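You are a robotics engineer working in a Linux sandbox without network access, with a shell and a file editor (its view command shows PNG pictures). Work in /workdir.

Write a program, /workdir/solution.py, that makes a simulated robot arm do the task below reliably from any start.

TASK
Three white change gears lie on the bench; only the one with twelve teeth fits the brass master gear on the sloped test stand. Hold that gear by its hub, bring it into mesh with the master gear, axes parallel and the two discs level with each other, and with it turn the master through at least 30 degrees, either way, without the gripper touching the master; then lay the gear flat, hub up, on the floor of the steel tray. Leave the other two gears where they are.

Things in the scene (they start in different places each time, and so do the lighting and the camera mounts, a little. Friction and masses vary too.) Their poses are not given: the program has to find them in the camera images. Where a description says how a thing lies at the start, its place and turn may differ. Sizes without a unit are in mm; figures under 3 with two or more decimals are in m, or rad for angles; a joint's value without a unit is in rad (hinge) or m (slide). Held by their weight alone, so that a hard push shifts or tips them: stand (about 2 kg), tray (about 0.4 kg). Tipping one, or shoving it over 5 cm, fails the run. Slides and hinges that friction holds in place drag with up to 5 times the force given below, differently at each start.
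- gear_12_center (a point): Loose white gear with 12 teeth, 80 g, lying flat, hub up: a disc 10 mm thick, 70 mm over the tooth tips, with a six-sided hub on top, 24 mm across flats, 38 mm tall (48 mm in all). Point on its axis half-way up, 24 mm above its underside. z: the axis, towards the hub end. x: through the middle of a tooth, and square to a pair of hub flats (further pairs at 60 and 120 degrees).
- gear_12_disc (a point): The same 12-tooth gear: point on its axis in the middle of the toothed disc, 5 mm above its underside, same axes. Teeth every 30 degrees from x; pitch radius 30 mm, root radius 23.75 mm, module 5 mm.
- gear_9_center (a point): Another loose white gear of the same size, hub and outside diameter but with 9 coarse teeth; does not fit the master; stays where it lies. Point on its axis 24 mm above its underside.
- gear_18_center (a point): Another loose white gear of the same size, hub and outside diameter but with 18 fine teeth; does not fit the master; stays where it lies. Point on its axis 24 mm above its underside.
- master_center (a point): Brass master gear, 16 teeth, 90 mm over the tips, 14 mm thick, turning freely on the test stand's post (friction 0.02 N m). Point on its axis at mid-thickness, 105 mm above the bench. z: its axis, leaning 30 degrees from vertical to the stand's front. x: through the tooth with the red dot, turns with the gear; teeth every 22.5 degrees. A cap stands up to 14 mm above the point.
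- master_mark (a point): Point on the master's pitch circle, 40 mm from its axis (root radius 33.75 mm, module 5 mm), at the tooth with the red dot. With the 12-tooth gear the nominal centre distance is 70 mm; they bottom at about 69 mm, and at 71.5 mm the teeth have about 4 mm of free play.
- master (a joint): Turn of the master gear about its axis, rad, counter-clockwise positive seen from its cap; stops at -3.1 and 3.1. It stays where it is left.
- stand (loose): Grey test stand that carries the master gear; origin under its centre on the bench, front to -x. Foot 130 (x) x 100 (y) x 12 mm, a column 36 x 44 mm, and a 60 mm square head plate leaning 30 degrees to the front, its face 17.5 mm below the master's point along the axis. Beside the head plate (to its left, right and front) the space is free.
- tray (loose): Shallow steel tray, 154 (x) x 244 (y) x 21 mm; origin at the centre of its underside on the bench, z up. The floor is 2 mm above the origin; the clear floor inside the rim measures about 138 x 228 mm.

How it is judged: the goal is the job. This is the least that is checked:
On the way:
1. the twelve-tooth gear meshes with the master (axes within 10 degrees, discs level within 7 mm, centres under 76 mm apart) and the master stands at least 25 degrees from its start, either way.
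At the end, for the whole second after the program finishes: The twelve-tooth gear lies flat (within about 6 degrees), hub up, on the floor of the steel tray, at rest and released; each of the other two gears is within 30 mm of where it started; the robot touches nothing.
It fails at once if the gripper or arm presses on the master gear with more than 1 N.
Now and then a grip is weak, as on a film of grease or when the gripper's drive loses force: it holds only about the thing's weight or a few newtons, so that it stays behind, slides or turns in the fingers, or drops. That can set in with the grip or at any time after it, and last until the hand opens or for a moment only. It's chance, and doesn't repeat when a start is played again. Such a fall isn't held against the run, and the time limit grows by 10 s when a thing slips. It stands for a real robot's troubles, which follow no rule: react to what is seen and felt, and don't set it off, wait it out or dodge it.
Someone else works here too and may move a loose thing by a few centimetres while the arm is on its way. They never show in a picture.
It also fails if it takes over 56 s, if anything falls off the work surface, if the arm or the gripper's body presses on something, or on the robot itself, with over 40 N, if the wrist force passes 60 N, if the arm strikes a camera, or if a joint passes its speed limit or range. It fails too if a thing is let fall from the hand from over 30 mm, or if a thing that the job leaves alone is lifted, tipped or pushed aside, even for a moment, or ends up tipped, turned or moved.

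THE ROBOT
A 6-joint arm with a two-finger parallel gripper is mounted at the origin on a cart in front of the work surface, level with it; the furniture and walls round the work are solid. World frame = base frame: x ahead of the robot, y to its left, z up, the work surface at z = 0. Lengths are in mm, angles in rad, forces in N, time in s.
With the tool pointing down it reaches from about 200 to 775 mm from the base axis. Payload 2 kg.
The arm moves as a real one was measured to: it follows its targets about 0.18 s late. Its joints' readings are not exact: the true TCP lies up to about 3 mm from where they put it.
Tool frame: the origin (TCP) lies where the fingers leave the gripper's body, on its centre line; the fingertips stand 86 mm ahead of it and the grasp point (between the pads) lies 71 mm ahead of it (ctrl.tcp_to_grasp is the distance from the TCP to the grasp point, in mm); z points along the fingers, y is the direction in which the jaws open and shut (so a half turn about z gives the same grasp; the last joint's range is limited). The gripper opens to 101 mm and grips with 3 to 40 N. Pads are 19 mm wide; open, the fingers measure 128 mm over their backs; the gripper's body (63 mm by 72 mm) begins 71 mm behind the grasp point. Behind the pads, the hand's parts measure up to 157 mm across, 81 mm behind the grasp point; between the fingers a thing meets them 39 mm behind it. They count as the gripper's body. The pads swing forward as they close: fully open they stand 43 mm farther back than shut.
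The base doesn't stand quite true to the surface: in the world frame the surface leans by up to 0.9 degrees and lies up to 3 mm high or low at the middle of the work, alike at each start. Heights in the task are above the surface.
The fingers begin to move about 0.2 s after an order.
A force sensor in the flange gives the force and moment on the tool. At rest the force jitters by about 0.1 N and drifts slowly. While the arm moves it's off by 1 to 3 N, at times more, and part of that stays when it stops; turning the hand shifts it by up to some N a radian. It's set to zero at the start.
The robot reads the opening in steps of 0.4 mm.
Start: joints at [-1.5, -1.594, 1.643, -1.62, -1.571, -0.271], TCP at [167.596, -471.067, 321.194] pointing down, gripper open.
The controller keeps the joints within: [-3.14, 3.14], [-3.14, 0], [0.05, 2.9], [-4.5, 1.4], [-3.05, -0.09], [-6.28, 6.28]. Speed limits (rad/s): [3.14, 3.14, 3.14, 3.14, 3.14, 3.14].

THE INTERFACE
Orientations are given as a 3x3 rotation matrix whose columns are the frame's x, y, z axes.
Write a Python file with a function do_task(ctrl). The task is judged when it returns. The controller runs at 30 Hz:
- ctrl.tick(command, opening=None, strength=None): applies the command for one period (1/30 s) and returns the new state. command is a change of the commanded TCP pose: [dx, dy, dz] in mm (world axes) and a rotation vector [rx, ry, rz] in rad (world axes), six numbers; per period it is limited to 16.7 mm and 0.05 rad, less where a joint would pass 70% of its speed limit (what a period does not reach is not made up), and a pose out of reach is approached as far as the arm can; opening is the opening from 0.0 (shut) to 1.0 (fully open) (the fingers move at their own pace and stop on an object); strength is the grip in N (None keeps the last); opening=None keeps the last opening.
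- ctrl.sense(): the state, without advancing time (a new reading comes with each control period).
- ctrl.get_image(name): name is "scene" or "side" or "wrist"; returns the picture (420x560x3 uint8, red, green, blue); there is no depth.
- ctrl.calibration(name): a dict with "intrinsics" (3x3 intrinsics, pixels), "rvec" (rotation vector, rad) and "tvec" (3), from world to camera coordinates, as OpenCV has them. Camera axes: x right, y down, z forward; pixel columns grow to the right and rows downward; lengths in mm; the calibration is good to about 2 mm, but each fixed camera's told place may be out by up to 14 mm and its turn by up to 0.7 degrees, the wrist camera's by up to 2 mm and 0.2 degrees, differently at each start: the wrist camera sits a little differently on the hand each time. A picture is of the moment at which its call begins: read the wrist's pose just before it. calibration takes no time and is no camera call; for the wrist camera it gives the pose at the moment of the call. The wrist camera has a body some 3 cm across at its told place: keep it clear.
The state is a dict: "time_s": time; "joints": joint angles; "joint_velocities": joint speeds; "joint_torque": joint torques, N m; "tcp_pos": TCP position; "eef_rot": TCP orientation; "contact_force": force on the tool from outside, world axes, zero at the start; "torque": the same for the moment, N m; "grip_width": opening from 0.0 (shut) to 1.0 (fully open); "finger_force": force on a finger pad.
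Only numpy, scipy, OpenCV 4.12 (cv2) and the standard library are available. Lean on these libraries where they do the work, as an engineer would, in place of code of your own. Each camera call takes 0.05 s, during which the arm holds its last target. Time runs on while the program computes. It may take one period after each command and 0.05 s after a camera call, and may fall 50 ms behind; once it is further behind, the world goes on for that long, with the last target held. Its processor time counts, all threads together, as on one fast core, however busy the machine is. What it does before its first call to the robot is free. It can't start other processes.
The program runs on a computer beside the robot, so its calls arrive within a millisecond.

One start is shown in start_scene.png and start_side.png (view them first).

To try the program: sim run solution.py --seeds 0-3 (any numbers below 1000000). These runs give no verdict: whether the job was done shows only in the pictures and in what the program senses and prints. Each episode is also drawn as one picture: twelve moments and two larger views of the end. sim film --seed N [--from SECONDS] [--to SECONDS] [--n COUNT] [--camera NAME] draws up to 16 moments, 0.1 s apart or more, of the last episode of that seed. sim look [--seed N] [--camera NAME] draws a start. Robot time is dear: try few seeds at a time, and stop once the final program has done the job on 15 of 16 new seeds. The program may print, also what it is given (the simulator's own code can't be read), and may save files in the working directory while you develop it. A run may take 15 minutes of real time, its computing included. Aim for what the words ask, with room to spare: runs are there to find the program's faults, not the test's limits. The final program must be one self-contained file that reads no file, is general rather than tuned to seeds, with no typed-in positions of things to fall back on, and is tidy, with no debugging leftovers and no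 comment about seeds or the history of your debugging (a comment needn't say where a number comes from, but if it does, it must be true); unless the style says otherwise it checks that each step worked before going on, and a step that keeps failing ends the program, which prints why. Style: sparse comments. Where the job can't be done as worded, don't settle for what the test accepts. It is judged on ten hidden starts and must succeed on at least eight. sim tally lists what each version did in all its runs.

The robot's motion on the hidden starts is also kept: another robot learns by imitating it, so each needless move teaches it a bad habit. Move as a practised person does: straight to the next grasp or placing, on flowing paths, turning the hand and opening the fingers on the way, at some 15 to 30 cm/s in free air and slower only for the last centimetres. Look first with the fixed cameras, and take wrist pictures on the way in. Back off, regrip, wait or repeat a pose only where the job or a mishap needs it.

View /workdir/start_scene.png

View /workdir/start_side.png

```bash
cd /workdir; ls -la; sim --help; sim run --help; sim look --help; sim film --help; nproc; python3 -c "import cv2,scipy,numpy;print(cv2.__version__,scipy.__version__,numpy.__version__)"; python3 -c "import matplotlib"
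```

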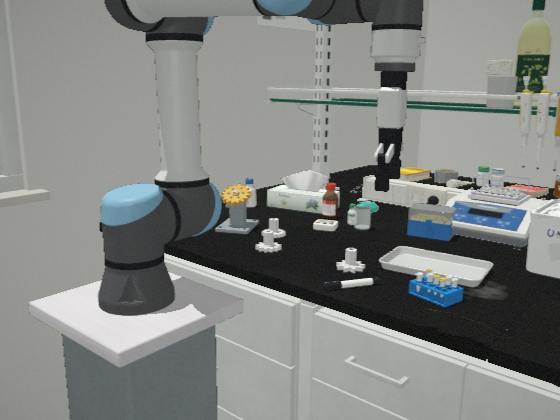

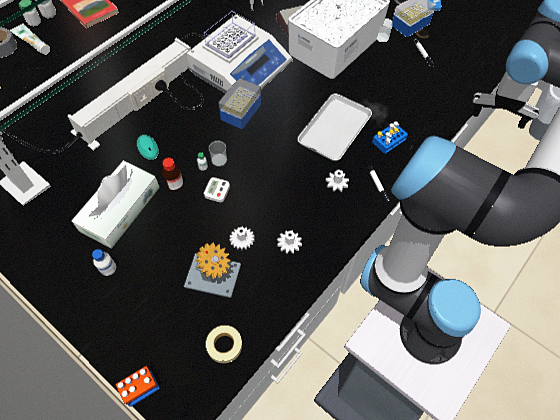

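```text
total 816
drwxr-xr-x  3 agent agent   4096 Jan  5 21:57 .
drwxr-xr-x 23 root  root    4096 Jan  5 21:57 ..
drwxr-xr-x  2 agent agent   4096 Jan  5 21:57 pics
-rw-r--r--  1 agent agent 352025 Jan  1  1970 start_scene.png
-rw-r--r--  1 agent agent 467734 Jan  1  1970 start_side.png
usage: sim [-h] {run,look,film,tally} ...

positional arguments:
  {run,look,film,tally}

options:
  -h, --help            show this help message and exit
usage: sim run [-h] [--seeds SEEDS] [--film] program

positional arguments:
  program

options:
  -h, --help     show this help message and exit
  --seeds SEEDS
  --film
usage: sim look [-h] [--seed SEED] [--camera CAMERA]

options:
  -h, --help       show this help message and exit
  --seed SEED
  --camera CAMERA
usage: sim film [-h] [--seed SEED] [--from START] [--to STOP] [--n N]
                [--camera CAMERA]

options:
  -h, --help       show this help message and exit
  --seed SEED
  --from START
  --to STOP
  --n N
  --camera CAMERA
4
4.12.0 1.16.1 2.3.5
Traceback (most recent call last):
  File "<string>", line 1, in <module>
    import matplotlib
ModuleNotFoundError: No module named 'matplotlib'
```

```bash
cd /workdir; for s in 0 1 2 3 4 5; do sim look --seed $s --camera side; done; sim look --seed 0 --camera wrist; sim look --seed 1; ls pics
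```

```text
picture: /workdir/pics/look_1.png
picture: /workdir/pics/look_2.png
picture: /workdir/pics/look_3.png
picture: /workdir/pics/look_4.png
picture: /workdir/pics/look_5.png
picture: /workdir/pics/look_6.png
picture: /workdir/pics/look_7.png
picture: /workdir/pics/look_8.png
look_1.png
look_2.png
look_3.png
look_4.png
look_5.png
look_6.png
look_7.png
look_8.png
```

```bash
cd /workdir; cat > mont.py <<'E'
import sys,cv2,numpy as np
out,cols,*fs=sys.argv[1:]; cols=int(cols)
im=[cv2.imread(f) for f in fs]; print([i.shape for i in im][:3])
h,w=im[0].shape[:2]; im=[cv2.resize(i,(w,h)) for i in im]
while len(im)%cols: im.append(im[0]*0)
cv2.imwrite(out,np.vstack([np.hstack(im[i:i+cols]) for i in range(0,len(im),cols)]))
E
python3 mont.py m.png 3 pics/look_[1-8].png
```

View /workdir/m.png

```text
[(420, 560, 3), (420, 560, 3), (420, 560, 3)]
```

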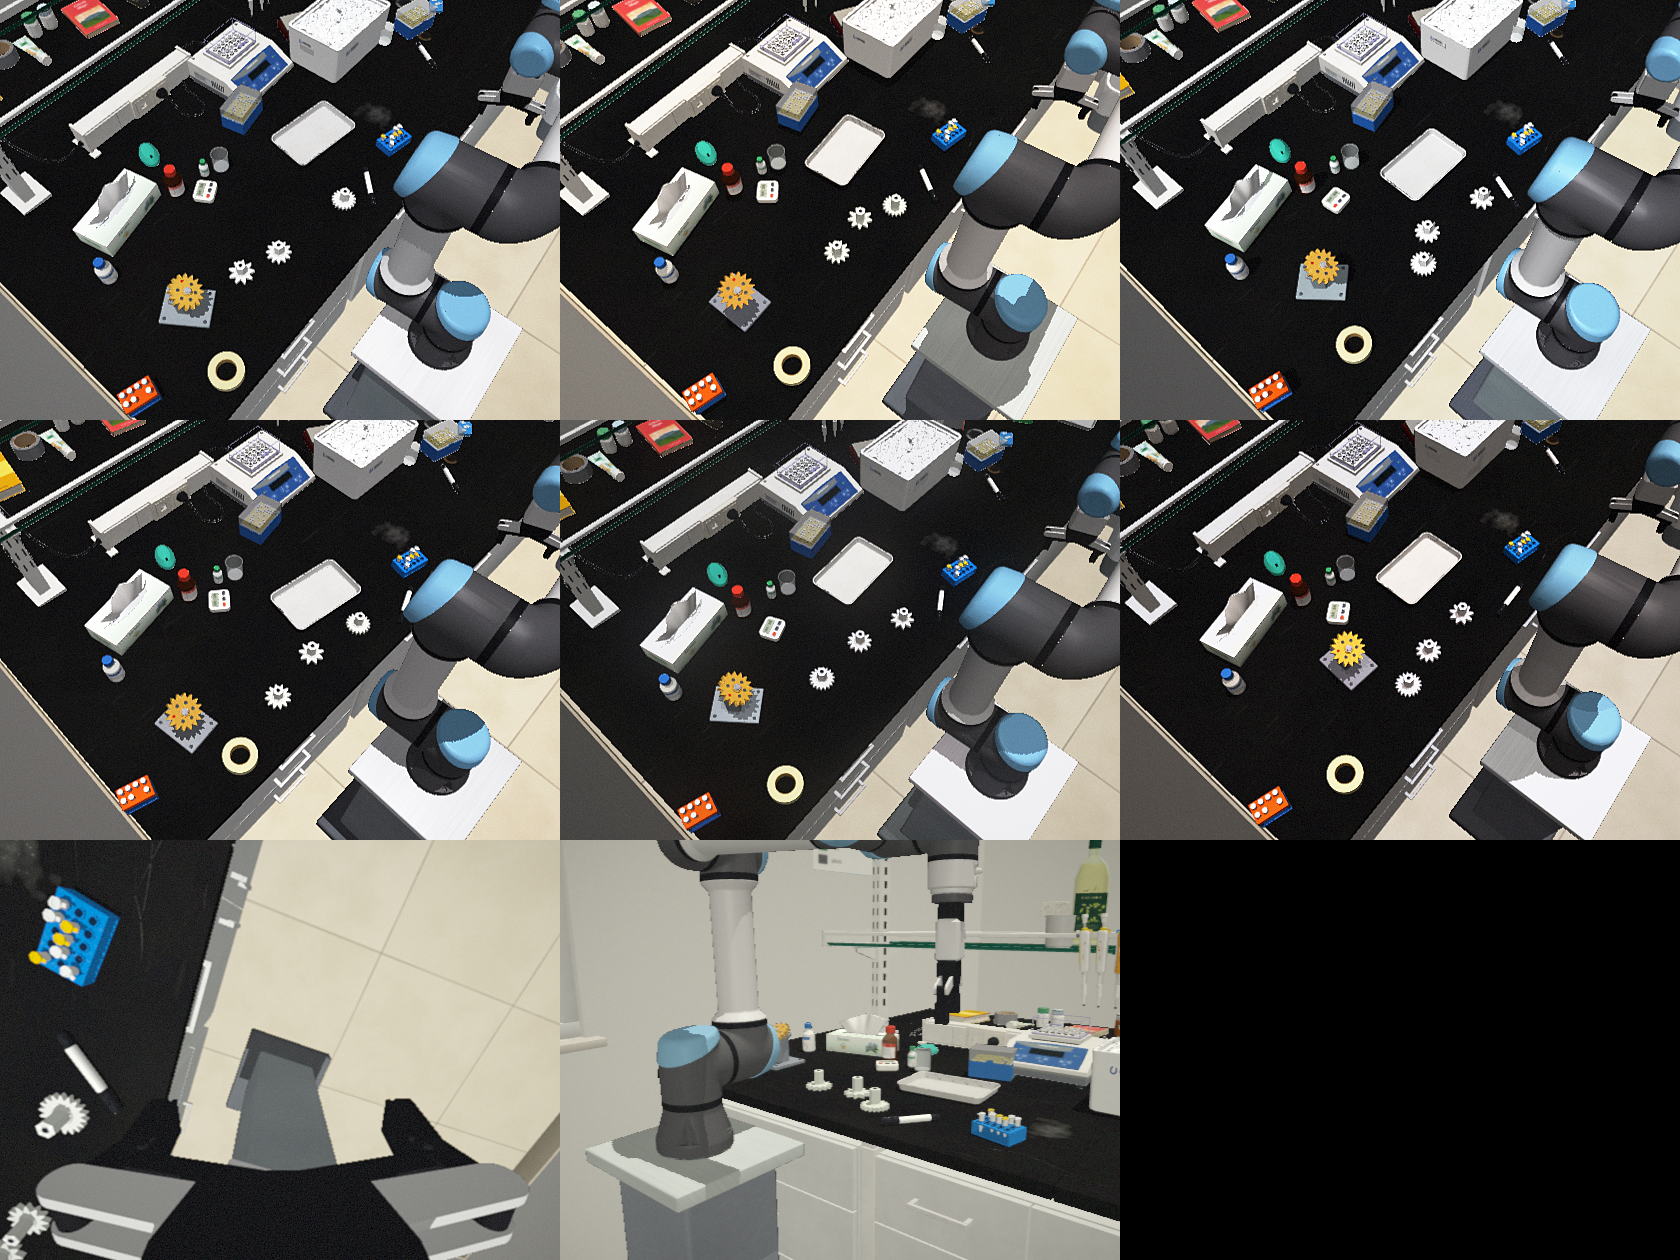

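```bash
cd /workdir; mkdir -p d; cat > p0.py <<'E'
import numpy as np, pickle, glob, cv2
np.set_printoptions(precision=3,suppress=True)
def do_task(ctrl):
    s=ctrl.sense(); print(s, ctrl.tcp_to_grasp)
    D={'s':s}
    for n in ('scene','side','wrist'):
        c=ctrl.calibration(n); D[n]=(ctrl.get_image(n),c)
        R=cv2.Rodrigues(np.array(c['rvec'],float))[0]; p=-R.T@np.array(c['tvec']).ravel()
        print(n,np.array(c['intrinsics']),p,R.T)
    E=np.array(s['eef_rot']); print(E.T@(p-s['tcp_pos']),E.T@R.T)
    pickle.dump(D,open('d/start_%d.pkl'%int(D['side'][0].sum()),'wb'))
E
sim run p0.py --seeds 0-1; ls d
```

```text
seed 0: ran (1.45 s)
  peaks (forces smoothed over 0.04 s; joint_speed as a share of its limit): {'wrist_N': 0.02, 'joint_speed': 0.0}
  printed:
    {'time_s': 0.0, 'joints': array([-1.5  , -1.594,  1.643, -1.62 , -1.571, -0.271]), 'joint_velocities': array([ 0.002, -0.001, -0.004, -0.002, -0.004,  0.   ]), 'joint_torque': array([ -0.196, -20.972, -22.537,  -2.431,  -0.009,   0.006]), 'tcp_pos': array([ 167.596, -471.064,  321.188]), 'eef_rot': array([[ 0.335, -0.942, -0.   ],
           [-0.942, -0.335,  0.   ],
           [-0.   ,  0.   , -1.   ]]), 'contact_force': array([0., 0., 0.]), 'torque': array([-0.   , -0.001,  0.   ]), 'finger_force': 0.0, 'grip_width': 1.000892857142857} 71.2
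    scene [[539.643   0.    288.95 ]
     [  0.    539.643 211.59 ]
     [  0.      0.      1.   ]] [-606.793 -916.098  415.56 ] [[ 0.628 -0.195  0.753]
     [-0.777 -0.102  0.621]
     [-0.044 -0.976 -0.215]]
    side [[501.931   0.    280.38 ]
     [  0.    501.931 208.258]
     [  0.      0.      1.   ]] [  45.801  526.195 1218.003] [[-0.771 -0.539  0.339]
     [-0.637  0.664 -0.392]
     [-0.013 -0.518 -0.855]]
    wrist [[306.889   0.    278.24 ]
     [  0.    306.889 212.541]
     [  0.      0.      1.   ]] [ 197.047 -551.245  408.655] [[-0.942 -0.312 -0.126]
     [-0.336  0.872  0.356]
     [-0.001  0.378 -0.926]]
    [ 85.413  -0.871 -87.468] [[ 0.001 -0.926 -0.378]
     [ 1.     0.001 -0.   ]
     [ 0.001 -0.378  0.926]]
seed 1: ran (1.45 s)
  peaks (forces smoothed over 0.04 s; joint_speed as a share of its limit): {'wrist_N': 0.02, 'joint_speed': 0.0}
  printed:
    {'time_s': 0.0, 'joints': array([-1.5  , -1.594,  1.643, -1.62 , -1.571, -0.271]), 'joint_velocities': array([-0.001,  0.   , -0.003, -0.   ,  0.003,  0.004]), 'joint_torque': array([ -0.192, -20.993, -22.529,  -2.429,   0.009,   0.015]), 'tcp_pos': array([ 167.596, -471.067,  321.194]), 'eef_rot': array([[ 0.335, -0.942, -0.   ],
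           [-0.942, -0.335, -0.   ],
           [ 0.   ,  0.   , -1.   ]]), 'contact_force': array([0., 0., 0.]), 'torque': array([0.008, 0.006, 0.003]), 'finger_force': 0.0, 'grip_width': 1.000892857142857} 71.2
    scene [[539.643   0.    288.95 ]
     [  0.    539.643 211.59 ]
     [  0.      0.      1.   ]] [-587.153 -895.328  410.807] [[ 0.635 -0.173  0.753]
     [-0.772 -0.127  0.623]
     [-0.012 -0.977 -0.215]]
    side [[501.931   0.    280.38 ]
     [  0.    501.931 208.258]
     [  0.      0.      1.   ]] [  63.567  530.114 1242.237] [[-0.789 -0.525  0.319]
     [-0.614  0.681 -0.399]
     [-0.008 -0.511 -0.86 ]]
    wrist [[306.889   0.    278.24 ]
     [  0.    306.889 212.541]
     [  0.      0.      1.   ]] [ 197.046 -551.245  408.656] [[-0.942 -0.312 -0.126]
     [-0.336  0.872  0.356]
     [-0.001  0.378 -0.926]]
    [ 85.411  -0.872 -87.462] [[ 0.001 -0.926 -0.378]
     [ 1.     0.001 -0.   ]
     [ 0.001 -0.378  0.926]]
2 run
start_62654918.pkl
start_63851877.pkl
```

```bash
cd /workdir; sed -i '/print/d' p0.py; sed -i 's/^    D={.*/    D={"s":ctrl.sense()}/' p0.py; sim run p0.py --seeds 2-9 | tail -1; cat > v0.py <<'E'
import numpy as np,pickle,glob,cv2
ims=[]
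for f in sorted(glob.glob('d/start*')):
    im,c=pickle.load(open(f,'rb'))['side']
    R=cv2.Rodrigues(np.array(c['rvec'],float))[0];t=np.array(c['tvec']).ravel();K=np.array(c['intrinsics'])
    s=2
    H=K@np.c_[R@[0,-s,0],R@[-s,0,0],R@[900,600,10]+t]
    o=cv2.warpPerspective(im,H,(600,380),flags=cv2.WARP_INVERSE_MAP|cv2.INTER_CUBIC)[...,::-1].copy()
    o[::50,::4]=(0,255,0);o[::4,::50]=(0,255,0)
    ims.append(o)
cv2.imwrite('m.png',np.vstack([np.hstack(ims[i:i+3]) for i in (0,3,6)]))
E
python3 v0.py
```

View /workdir/m.png

```text
8 run
```

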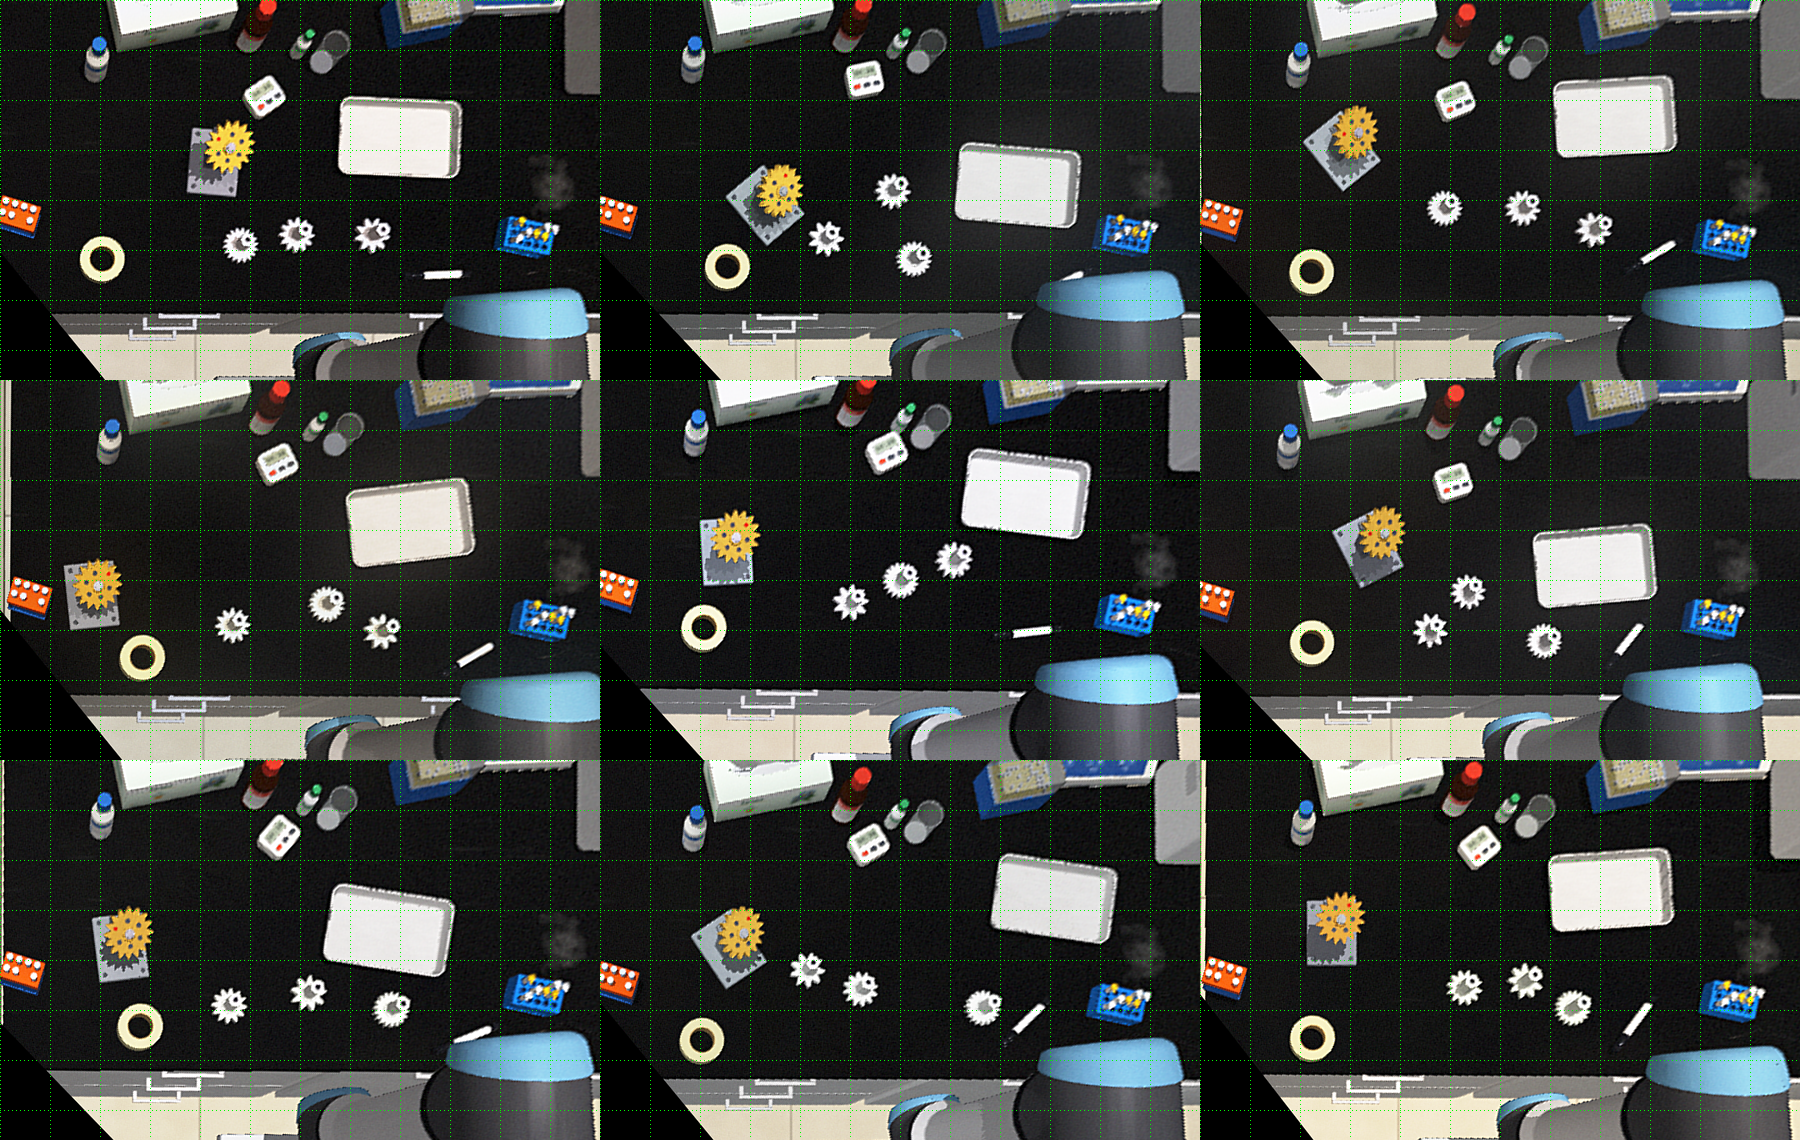

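```bash
cd /workdir; cat > base.py <<'E'
import cv2
import numpy as np
from scipy.spatial.transform import Rotation
cv2.setNumThreads(1)
Z=np.array([0,0,1.])
def rot(v): return cv2.Rodrigues(np.asarray(v,float))[0]
def rotvec(R): return Rotation.from_matrix(R).as_rotvec()
class View:
    def __init__(s,im,c):
        s.rgb=im;s.K=np.array(c['intrinsics'],float);s.R=rot(c['rvec']);s.t=np.ravel(c['tvec']);s.eye=-s.R.T@s.t
    def project(s,P):
        q=(P@s.R.T+s.t)@s.K.T
        return q[...,:2]/q[...,2:]
    def onto(s,px,z):
        px=np.asarray(px,float)
        d=np.concatenate([px,np.ones(px.shape[:-1]+(1,))],-1)@np.linalg.inv(s.K).T@s.R
        return s.eye+d*((z-s.eye[2])/d[...,2:])
    def sample(s,im,P):
        uv=s.project(P).astype(np.float32)
        return cv2.remap(im,uv,None,cv2.INTER_LINEAR).astype(float)
def blobs(v,mask,z):
    for c in cv2.findContours(mask.astype(np.uint8),cv2.RETR_LIST,cv2.CHAIN_APPROX_NONE)[0]:
        if len(c)<30: continue
        P=v.onto(c[:,0],z)[:,:2].astype(np.float32)
        yield P,cv2.minAreaRect(P)
def gears(v):
    g=v.rgb.min(2);out=[]
    a=np.arange(144)*np.pi/72;ring=30*np.c_[np.cos(a),np.sin(a),0*a]
    grid=np.mgrid[-8:9,-8:9,0:1].reshape(3,-1).T
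    for P,(c,sz,ang) in blobs(v,g>90,8):
        if min(sz)<55 or max(sz)>95: continue
        C=np.r_[c,8]+grid
        F=v.sample(g,C[:,None]+ring)@np.exp(1j*np.outer(a,[9,12,18]))/72
        i,k=np.unravel_index(abs(F).argmax(),F.shape)
        out.append(([9,12,18][k],C[i],np.angle(F[i,k])/[9,12,18][k],abs(F).max(0).round()))
    return out
def master(v):
    h=cv2.cvtColor(v.rgb,cv2.COLOR_RGB2HSV)
    for P,(c,sz,ang) in blobs(v,cv2.inRange(h,(12,120,90),(32,255,255)),105):
        if min(sz)>60 and max(sz)<110: return np.r_[c,105]
E
cat > v1.py <<'E'
from base import *
import pickle,glob
for f in sorted(glob.glob('d/start*')):
    v=View(*pickle.load(open(f,'rb'))['side'])
    print(f,master(v).round())
    for g in gears(v): print('  ',g[0],g[1].round(),g[3])
E
python3 v1.py
```

```text
d/start_55062453.pkl [566. 172. 105.]
   9 [375. 396.   8.] [6. 3. 3.]
   18 [411. 118.   8.] [19. 31. 73.]
   12 [431.   7.   8.] [33. 98. 11.]
   9 [ 432. -145.    8.] [100.  30.  20.]
   9 [717.  71.   8.] [23. 16.  7.]
   9 [  251. -1126.     8.] [10.  8.  4.]
d/start_56804208.pkl [482. 261. 105.]
   9 [362. 337.   8.] [5. 3. 3.]
   9 [425. 148.   8.] [126.  26.  17.]
   18 [383. -29.   8.] [18. 25. 57.]
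   12 [520.  14.   8.] [29. 95. 10.]
   9 [735.  80.   8.] [22. 16.  8.]
d/start_58434005.pkl [591. 308. 105.]
   9 [367. 369.   8.] [6. 4. 3.]
   18 [485. 110.   8.] [18. 23. 61.]
   12 [485. -46.   8.] [27. 93. 10.]
   9 [709.  90.   8.] [21. 16.  9.]
   9 [ 441. -188.    8.] [89. 33. 19.]
d/start_59242774.pkl [460. 415. 105.]
   9 [355. 310.   8.] [4. 3. 2.]
   12 [410. 135.   8.] [ 23. 111.  11.]
   18 [454. -55.   8.] [21. 20. 52.]
   9 [ 398. -164.    8.] [110.  33.  15.]
   9 [742.  47.   8.] [22. 16.  7.]
d/start_60502797.pkl [547. 344. 105.]
   9 [398. 385.   8.] [6. 3. 4.]
   9 [456.  99.   8.] [116.  21.  16.]
   18 [501.  -2.   8.] [18. 25. 47.]
   12 [ 541. -108.    8.] [39. 79. 11.]
   9 [  699. -1003.     8.] [11.  9.  6.]
d/start_61315574.pkl [554. 257. 105.]
   9 [369. 369.   8.] [7. 4. 3.]
   9 [401. 139.   8.] [122.  31.  25.]
   12 [592. 270.   8.] [8. 9. 7.]
   12 [478.  64.   8.] [ 26. 100.  11.]
   18 [379. -89.   8.] [16. 20. 60.]
   9 [689. 100.   8.] [19. 15.  7.]
d/start_62014183.pkl [517. 357. 105.]
   9 [363. 312.   8.] [5. 4. 3.]
   12 [410. 142.   8.] [ 24. 110.  10.]
   9 [435. -16.   8.] [112.  24.  14.]
   9 [  51. -490.    8.] [9. 7. 4.]
   18 [ 402. -184.    8.] [21. 20. 40.]
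   9 [756.  46.   8.] [26. 16.  7.]
   9 [ 282. -836.    8.] [29. 10.  7.]
   9 [1782.   51.    8.] [4. 3. 2.]
d/start_62654918.pkl [515. 334. 105.]
   9 [332. 389.   8.] [7. 3. 3.]
   9 [481. 185.   8.] [116.  32.  23.]
   12 [443.  80.   8.] [30. 93.  9.]
   18 [ 407. -167.    8.] [22. 19. 40.]
   9 [741.  66.   8.] [23. 18.  8.]
d/start_63851877.pkl [545. 336. 105.]
   9 [337. 368.   8.] [6. 3. 2.]
   9 [518. 313.   8.] [14. 11.  4.]
   12 [447.  71.   8.] [ 31. 100.  12.]
   9 [459. -51.   8.] [110.  31.  15.]
   18 [ 405. -147.    8.] [18. 19. 43.]
   9 [736.  44.   8.] [22. 13.  7.]
   9 [1876. -123.    8.] [10.  8.  5.]
d/start_63935689.pkl [578. 290. 105.]
   9 [407. 374.   8.] [5. 3. 3.]
   18 [416.  90.   8.] [24. 27. 47.]
   12 [469.   7.   8.] [45. 83. 12.]
   9 [730.  96.   8.] [18. 14.  6.]
   9 [ 418. -175.    8.] [92. 33. 21.]
```

```bash
cd /workdir; cat base.py > p1.py; cat >> p1.py <<'E'
import pickle
def down(yaw): return rot(Z*yaw)@np.diag([1.,-1,-1])
def do_task(ctrl):
    L=[];T=[]
    s=ctrl.sense();cmd=[s['tcp_pos'].copy(),s['eef_rot'].copy()]
    def look(n='wrist',tag=''):
        s=ctrl.sense();c=ctrl.calibration(n);im=ctrl.get_image(n);L.append((n,im,c,s,tag));return View(im,c)
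    def go(p,R,dur,op=None,every=0):
        p0,R0=cmd;r=rotvec(R@R0.T);N=int(dur*30)
        u=np.linspace(0,1,N+1);w=np.diff(u**3*(10-15*u+6*u*u))
        for i,k in enumerate(w):
            T.append((ctrl.tick(np.r_[(p-p0)*k,r*k],op),p0+(p-p0)*w[:i+1].sum()))
            if every and i%every==every-1: look(tag='mv')
        cmd[:]=p,R
        for i in range(12): T.append((ctrl.tick(np.zeros(6)),p))
        look(tag='still')
    v=look('side');g=[g for g in gears(v) if g[0]==12 and g[3][1]>40][0][1];m=master(v)
    go(np.r_[g[:2],230],down(0),2.5,None,12)
    go(np.r_[g[:2],155],down(0),1,.5,10)
    go(np.r_[g[:2],155],down(.9),1.5,.24)
    go(np.r_[g[:2],220],down(.4),1,0)
    R=rot(Z*.35)@rot([0,-np.pi/6,0])@down(0)
    go(m+R@[-70,0,-190],R,1.8,.24,15)
    go(m+R@[-80,0,-130],R,1)
    look('side');look('scene')
    go(np.array([570,-200,260.]),down(-.3),2.8,None,15)
    go(np.array([570,-200,150.]),down(-.3),1,1.)
    pickle.dump((L,T),open('d/ex_%d.pkl'%m[1],'wb'))
E
sim run p1.py --seeds 0; python3 - <<'E'
import pickle,glob,cv2,numpy as np
f=glob.glob('/workdir/d/ex*')[0];L,T=pickle.load(open(f,'rb'));print(f,len(L))
for i,l in enumerate(L): cv2.imwrite('/workdir/d/e%02d.png'%i,l[1][...,::-1]);print(i,l[0],l[4],round(l[3]['time_s'],2),l[3]['tcp_pos'].round(1),l[3]['joints'].round(2),l[3]['contact_force'].round(1))
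E
python3 mont.py m.png 3 d/e{03,04,07,11,12,17,18,19,20,24,26,27}.png
```

View /workdir/m.png

```text
seed 0: ran (18.5 s)
  peaks (forces smoothed over 0.04 s; joint_speed as a share of its limit): {'wrist_N': 1.69, 'joint_speed': 0.39}
seed 0 drawn, picture: /workdir/pics/film_11_0.png
1 run
/workdir/d/ex_334.pkl 28
0 side  0.0 [ 167.6 -471.1  321.2] [-1.5  -1.59  1.64 -1.62 -1.57 -0.27] [0. 0. 0.]
1 wrist mv 0.45 [ 170.1 -466.   320.3] [-1.49 -1.6   1.65 -1.62 -1.57 -0.28] [-0.2 -0.6  0.3]
2 wrist mv 0.9 [ 198.1 -411.3  311.4] [-1.42 -1.7   1.77 -1.64 -1.57 -0.32] [-1.7 -0.9 -0.1]
3 wrist mv 1.35 [ 263.  -285.   290.7] [-1.18 -1.87  1.95 -1.65 -1.57 -0.37] [-3.3  0.2 -1.4]
4 wrist mv 1.8 [ 343.6 -125.6  263.9] [-0.73 -1.93  2.06 -1.7  -1.57 -0.27] [-5.3 -0.5 -0.4]
5 wrist mv 2.25 [408.7   7.5 242. ] [-0.32 -1.8   2.02 -1.8  -1.57 -0.16] [-5.8 -1.8  0.5]
6 wrist mv 2.7 [439.1  71.3 231.4] [-0.15 -1.7   1.97 -1.84 -1.57 -0.13] [-6.5 -2.1 -0.8]
7 wrist still 3.25 [443.1  79.5 230. ] [-0.12 -1.68  1.96 -1.85 -1.57 -0.12] [-6.2 -3.1 -0.1]
8 wrist mv 3.63 [443.2  79.5 226.1] [-0.12 -1.68  1.97 -1.86 -1.57 -0.12] [-7.  -3.2 -0.5]
9 wrist mv 4.02 [443.4  79.5 192.7] [-0.12 -1.65  2.03 -1.95 -1.57 -0.12] [-7.1 -2.   0.3]
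10 wrist mv 4.4 [443.1  79.5 159.6] [-0.12 -1.61  2.09 -2.05 -1.57 -0.12] [-7.2 -2.7 -0.2]
11 wrist still 4.85 [443.1  79.5 155. ] [-0.12 -1.61  2.1  -2.06 -1.57 -0.12] [-6.7 -3.2  0. ]
12 wrist still 6.8 [443.1  79.5 155. ] [-0.12 -1.61  2.1  -2.06 -1.57 -1.02] [-7.1 -8.   0.5]
13 wrist still 8.25 [443.1  79.5 219.9] [-0.12 -1.67  1.98 -1.88 -1.57 -0.53] [-7.3 -5.3  0.2]
14 wrist mv 8.8 [439.3  90.2 220.7] [-0.11 -1.69  2.   -1.9  -1.56 -0.51] [-6.7 -5.6 -0.5]
15 wrist mv 9.35 [412.3 165.6 226.1] [ 0.03 -1.81  2.15 -2.12 -1.5  -0.34] [-6.5 -5.4 -1.6]
16 wrist mv 9.9 [379.  255.6 232.5] [ 0.28 -1.86  2.28 -2.45 -1.54 -0.07] [-7.4 -4.  -2.7]
17 wrist still 10.65 [369.3 280.9 234.5] [ 0.36 -1.85  2.31 -2.55 -1.58  0.01] [-6.2 -4.5 -2.5]
18 wrist still 12.1 [389.3 288.3 177.6] [ 0.36 -1.69  2.36 -2.76 -1.58  0.01] [-6.3 -4.8 -2.9]
19 side  12.15 [389.3 288.3 177.6] [ 0.36 -1.69  2.36 -2.76 -1.58  0.01] [-6.1 -4.6 -2.7]
20 scene  12.2 [389.3 288.3 177.6] [ 0.36 -1.69  2.36 -2.76 -1.58  0.01] [-6.  -4.5 -2.5]
21 wrist mv 12.75 [392.2 280.5 178.8] [ 0.34 -1.7   2.36 -2.74 -1.57 -0.  ] [-7.3 -4.1 -2.1]
22 wrist mv 13.3 [418.9 210.3 190.6] [ 0.14 -1.77  2.33 -2.57 -1.5  -0.09] [-6.  -3.7 -3.2]
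23 wrist mv 13.85 [472.2  68.4 214.7] [-0.2  -1.74  2.15 -2.25 -1.46 -0.24] [-7.2 -2.5 -0.9]
24 wrist mv 14.4 [528.6 -85.3 241. ] [-0.44 -1.54  1.83 -1.97 -1.51 -0.29] [-5.2 -3.3 -0.9]
25 wrist mv 14.95 [ 562.9 -180.2  256.7] [-0.54 -1.37  1.56 -1.79 -1.56 -0.27] [-5.9 -1.8 -0.3]
26 wrist still 15.7 [ 570. -200.  260.] [-0.56 -1.33  1.5  -1.75 -1.57 -0.26] [-5.7 -1.3 -0.1]
27 wrist still 17.15 [ 570.  -200.   150.1] [-0.56 -1.25  1.69 -2.02 -1.57 -0.26] [-5.8 -1.9  0.2]
[(420, 560, 3), (420, 560, 3), (420, 560, 3)]
```

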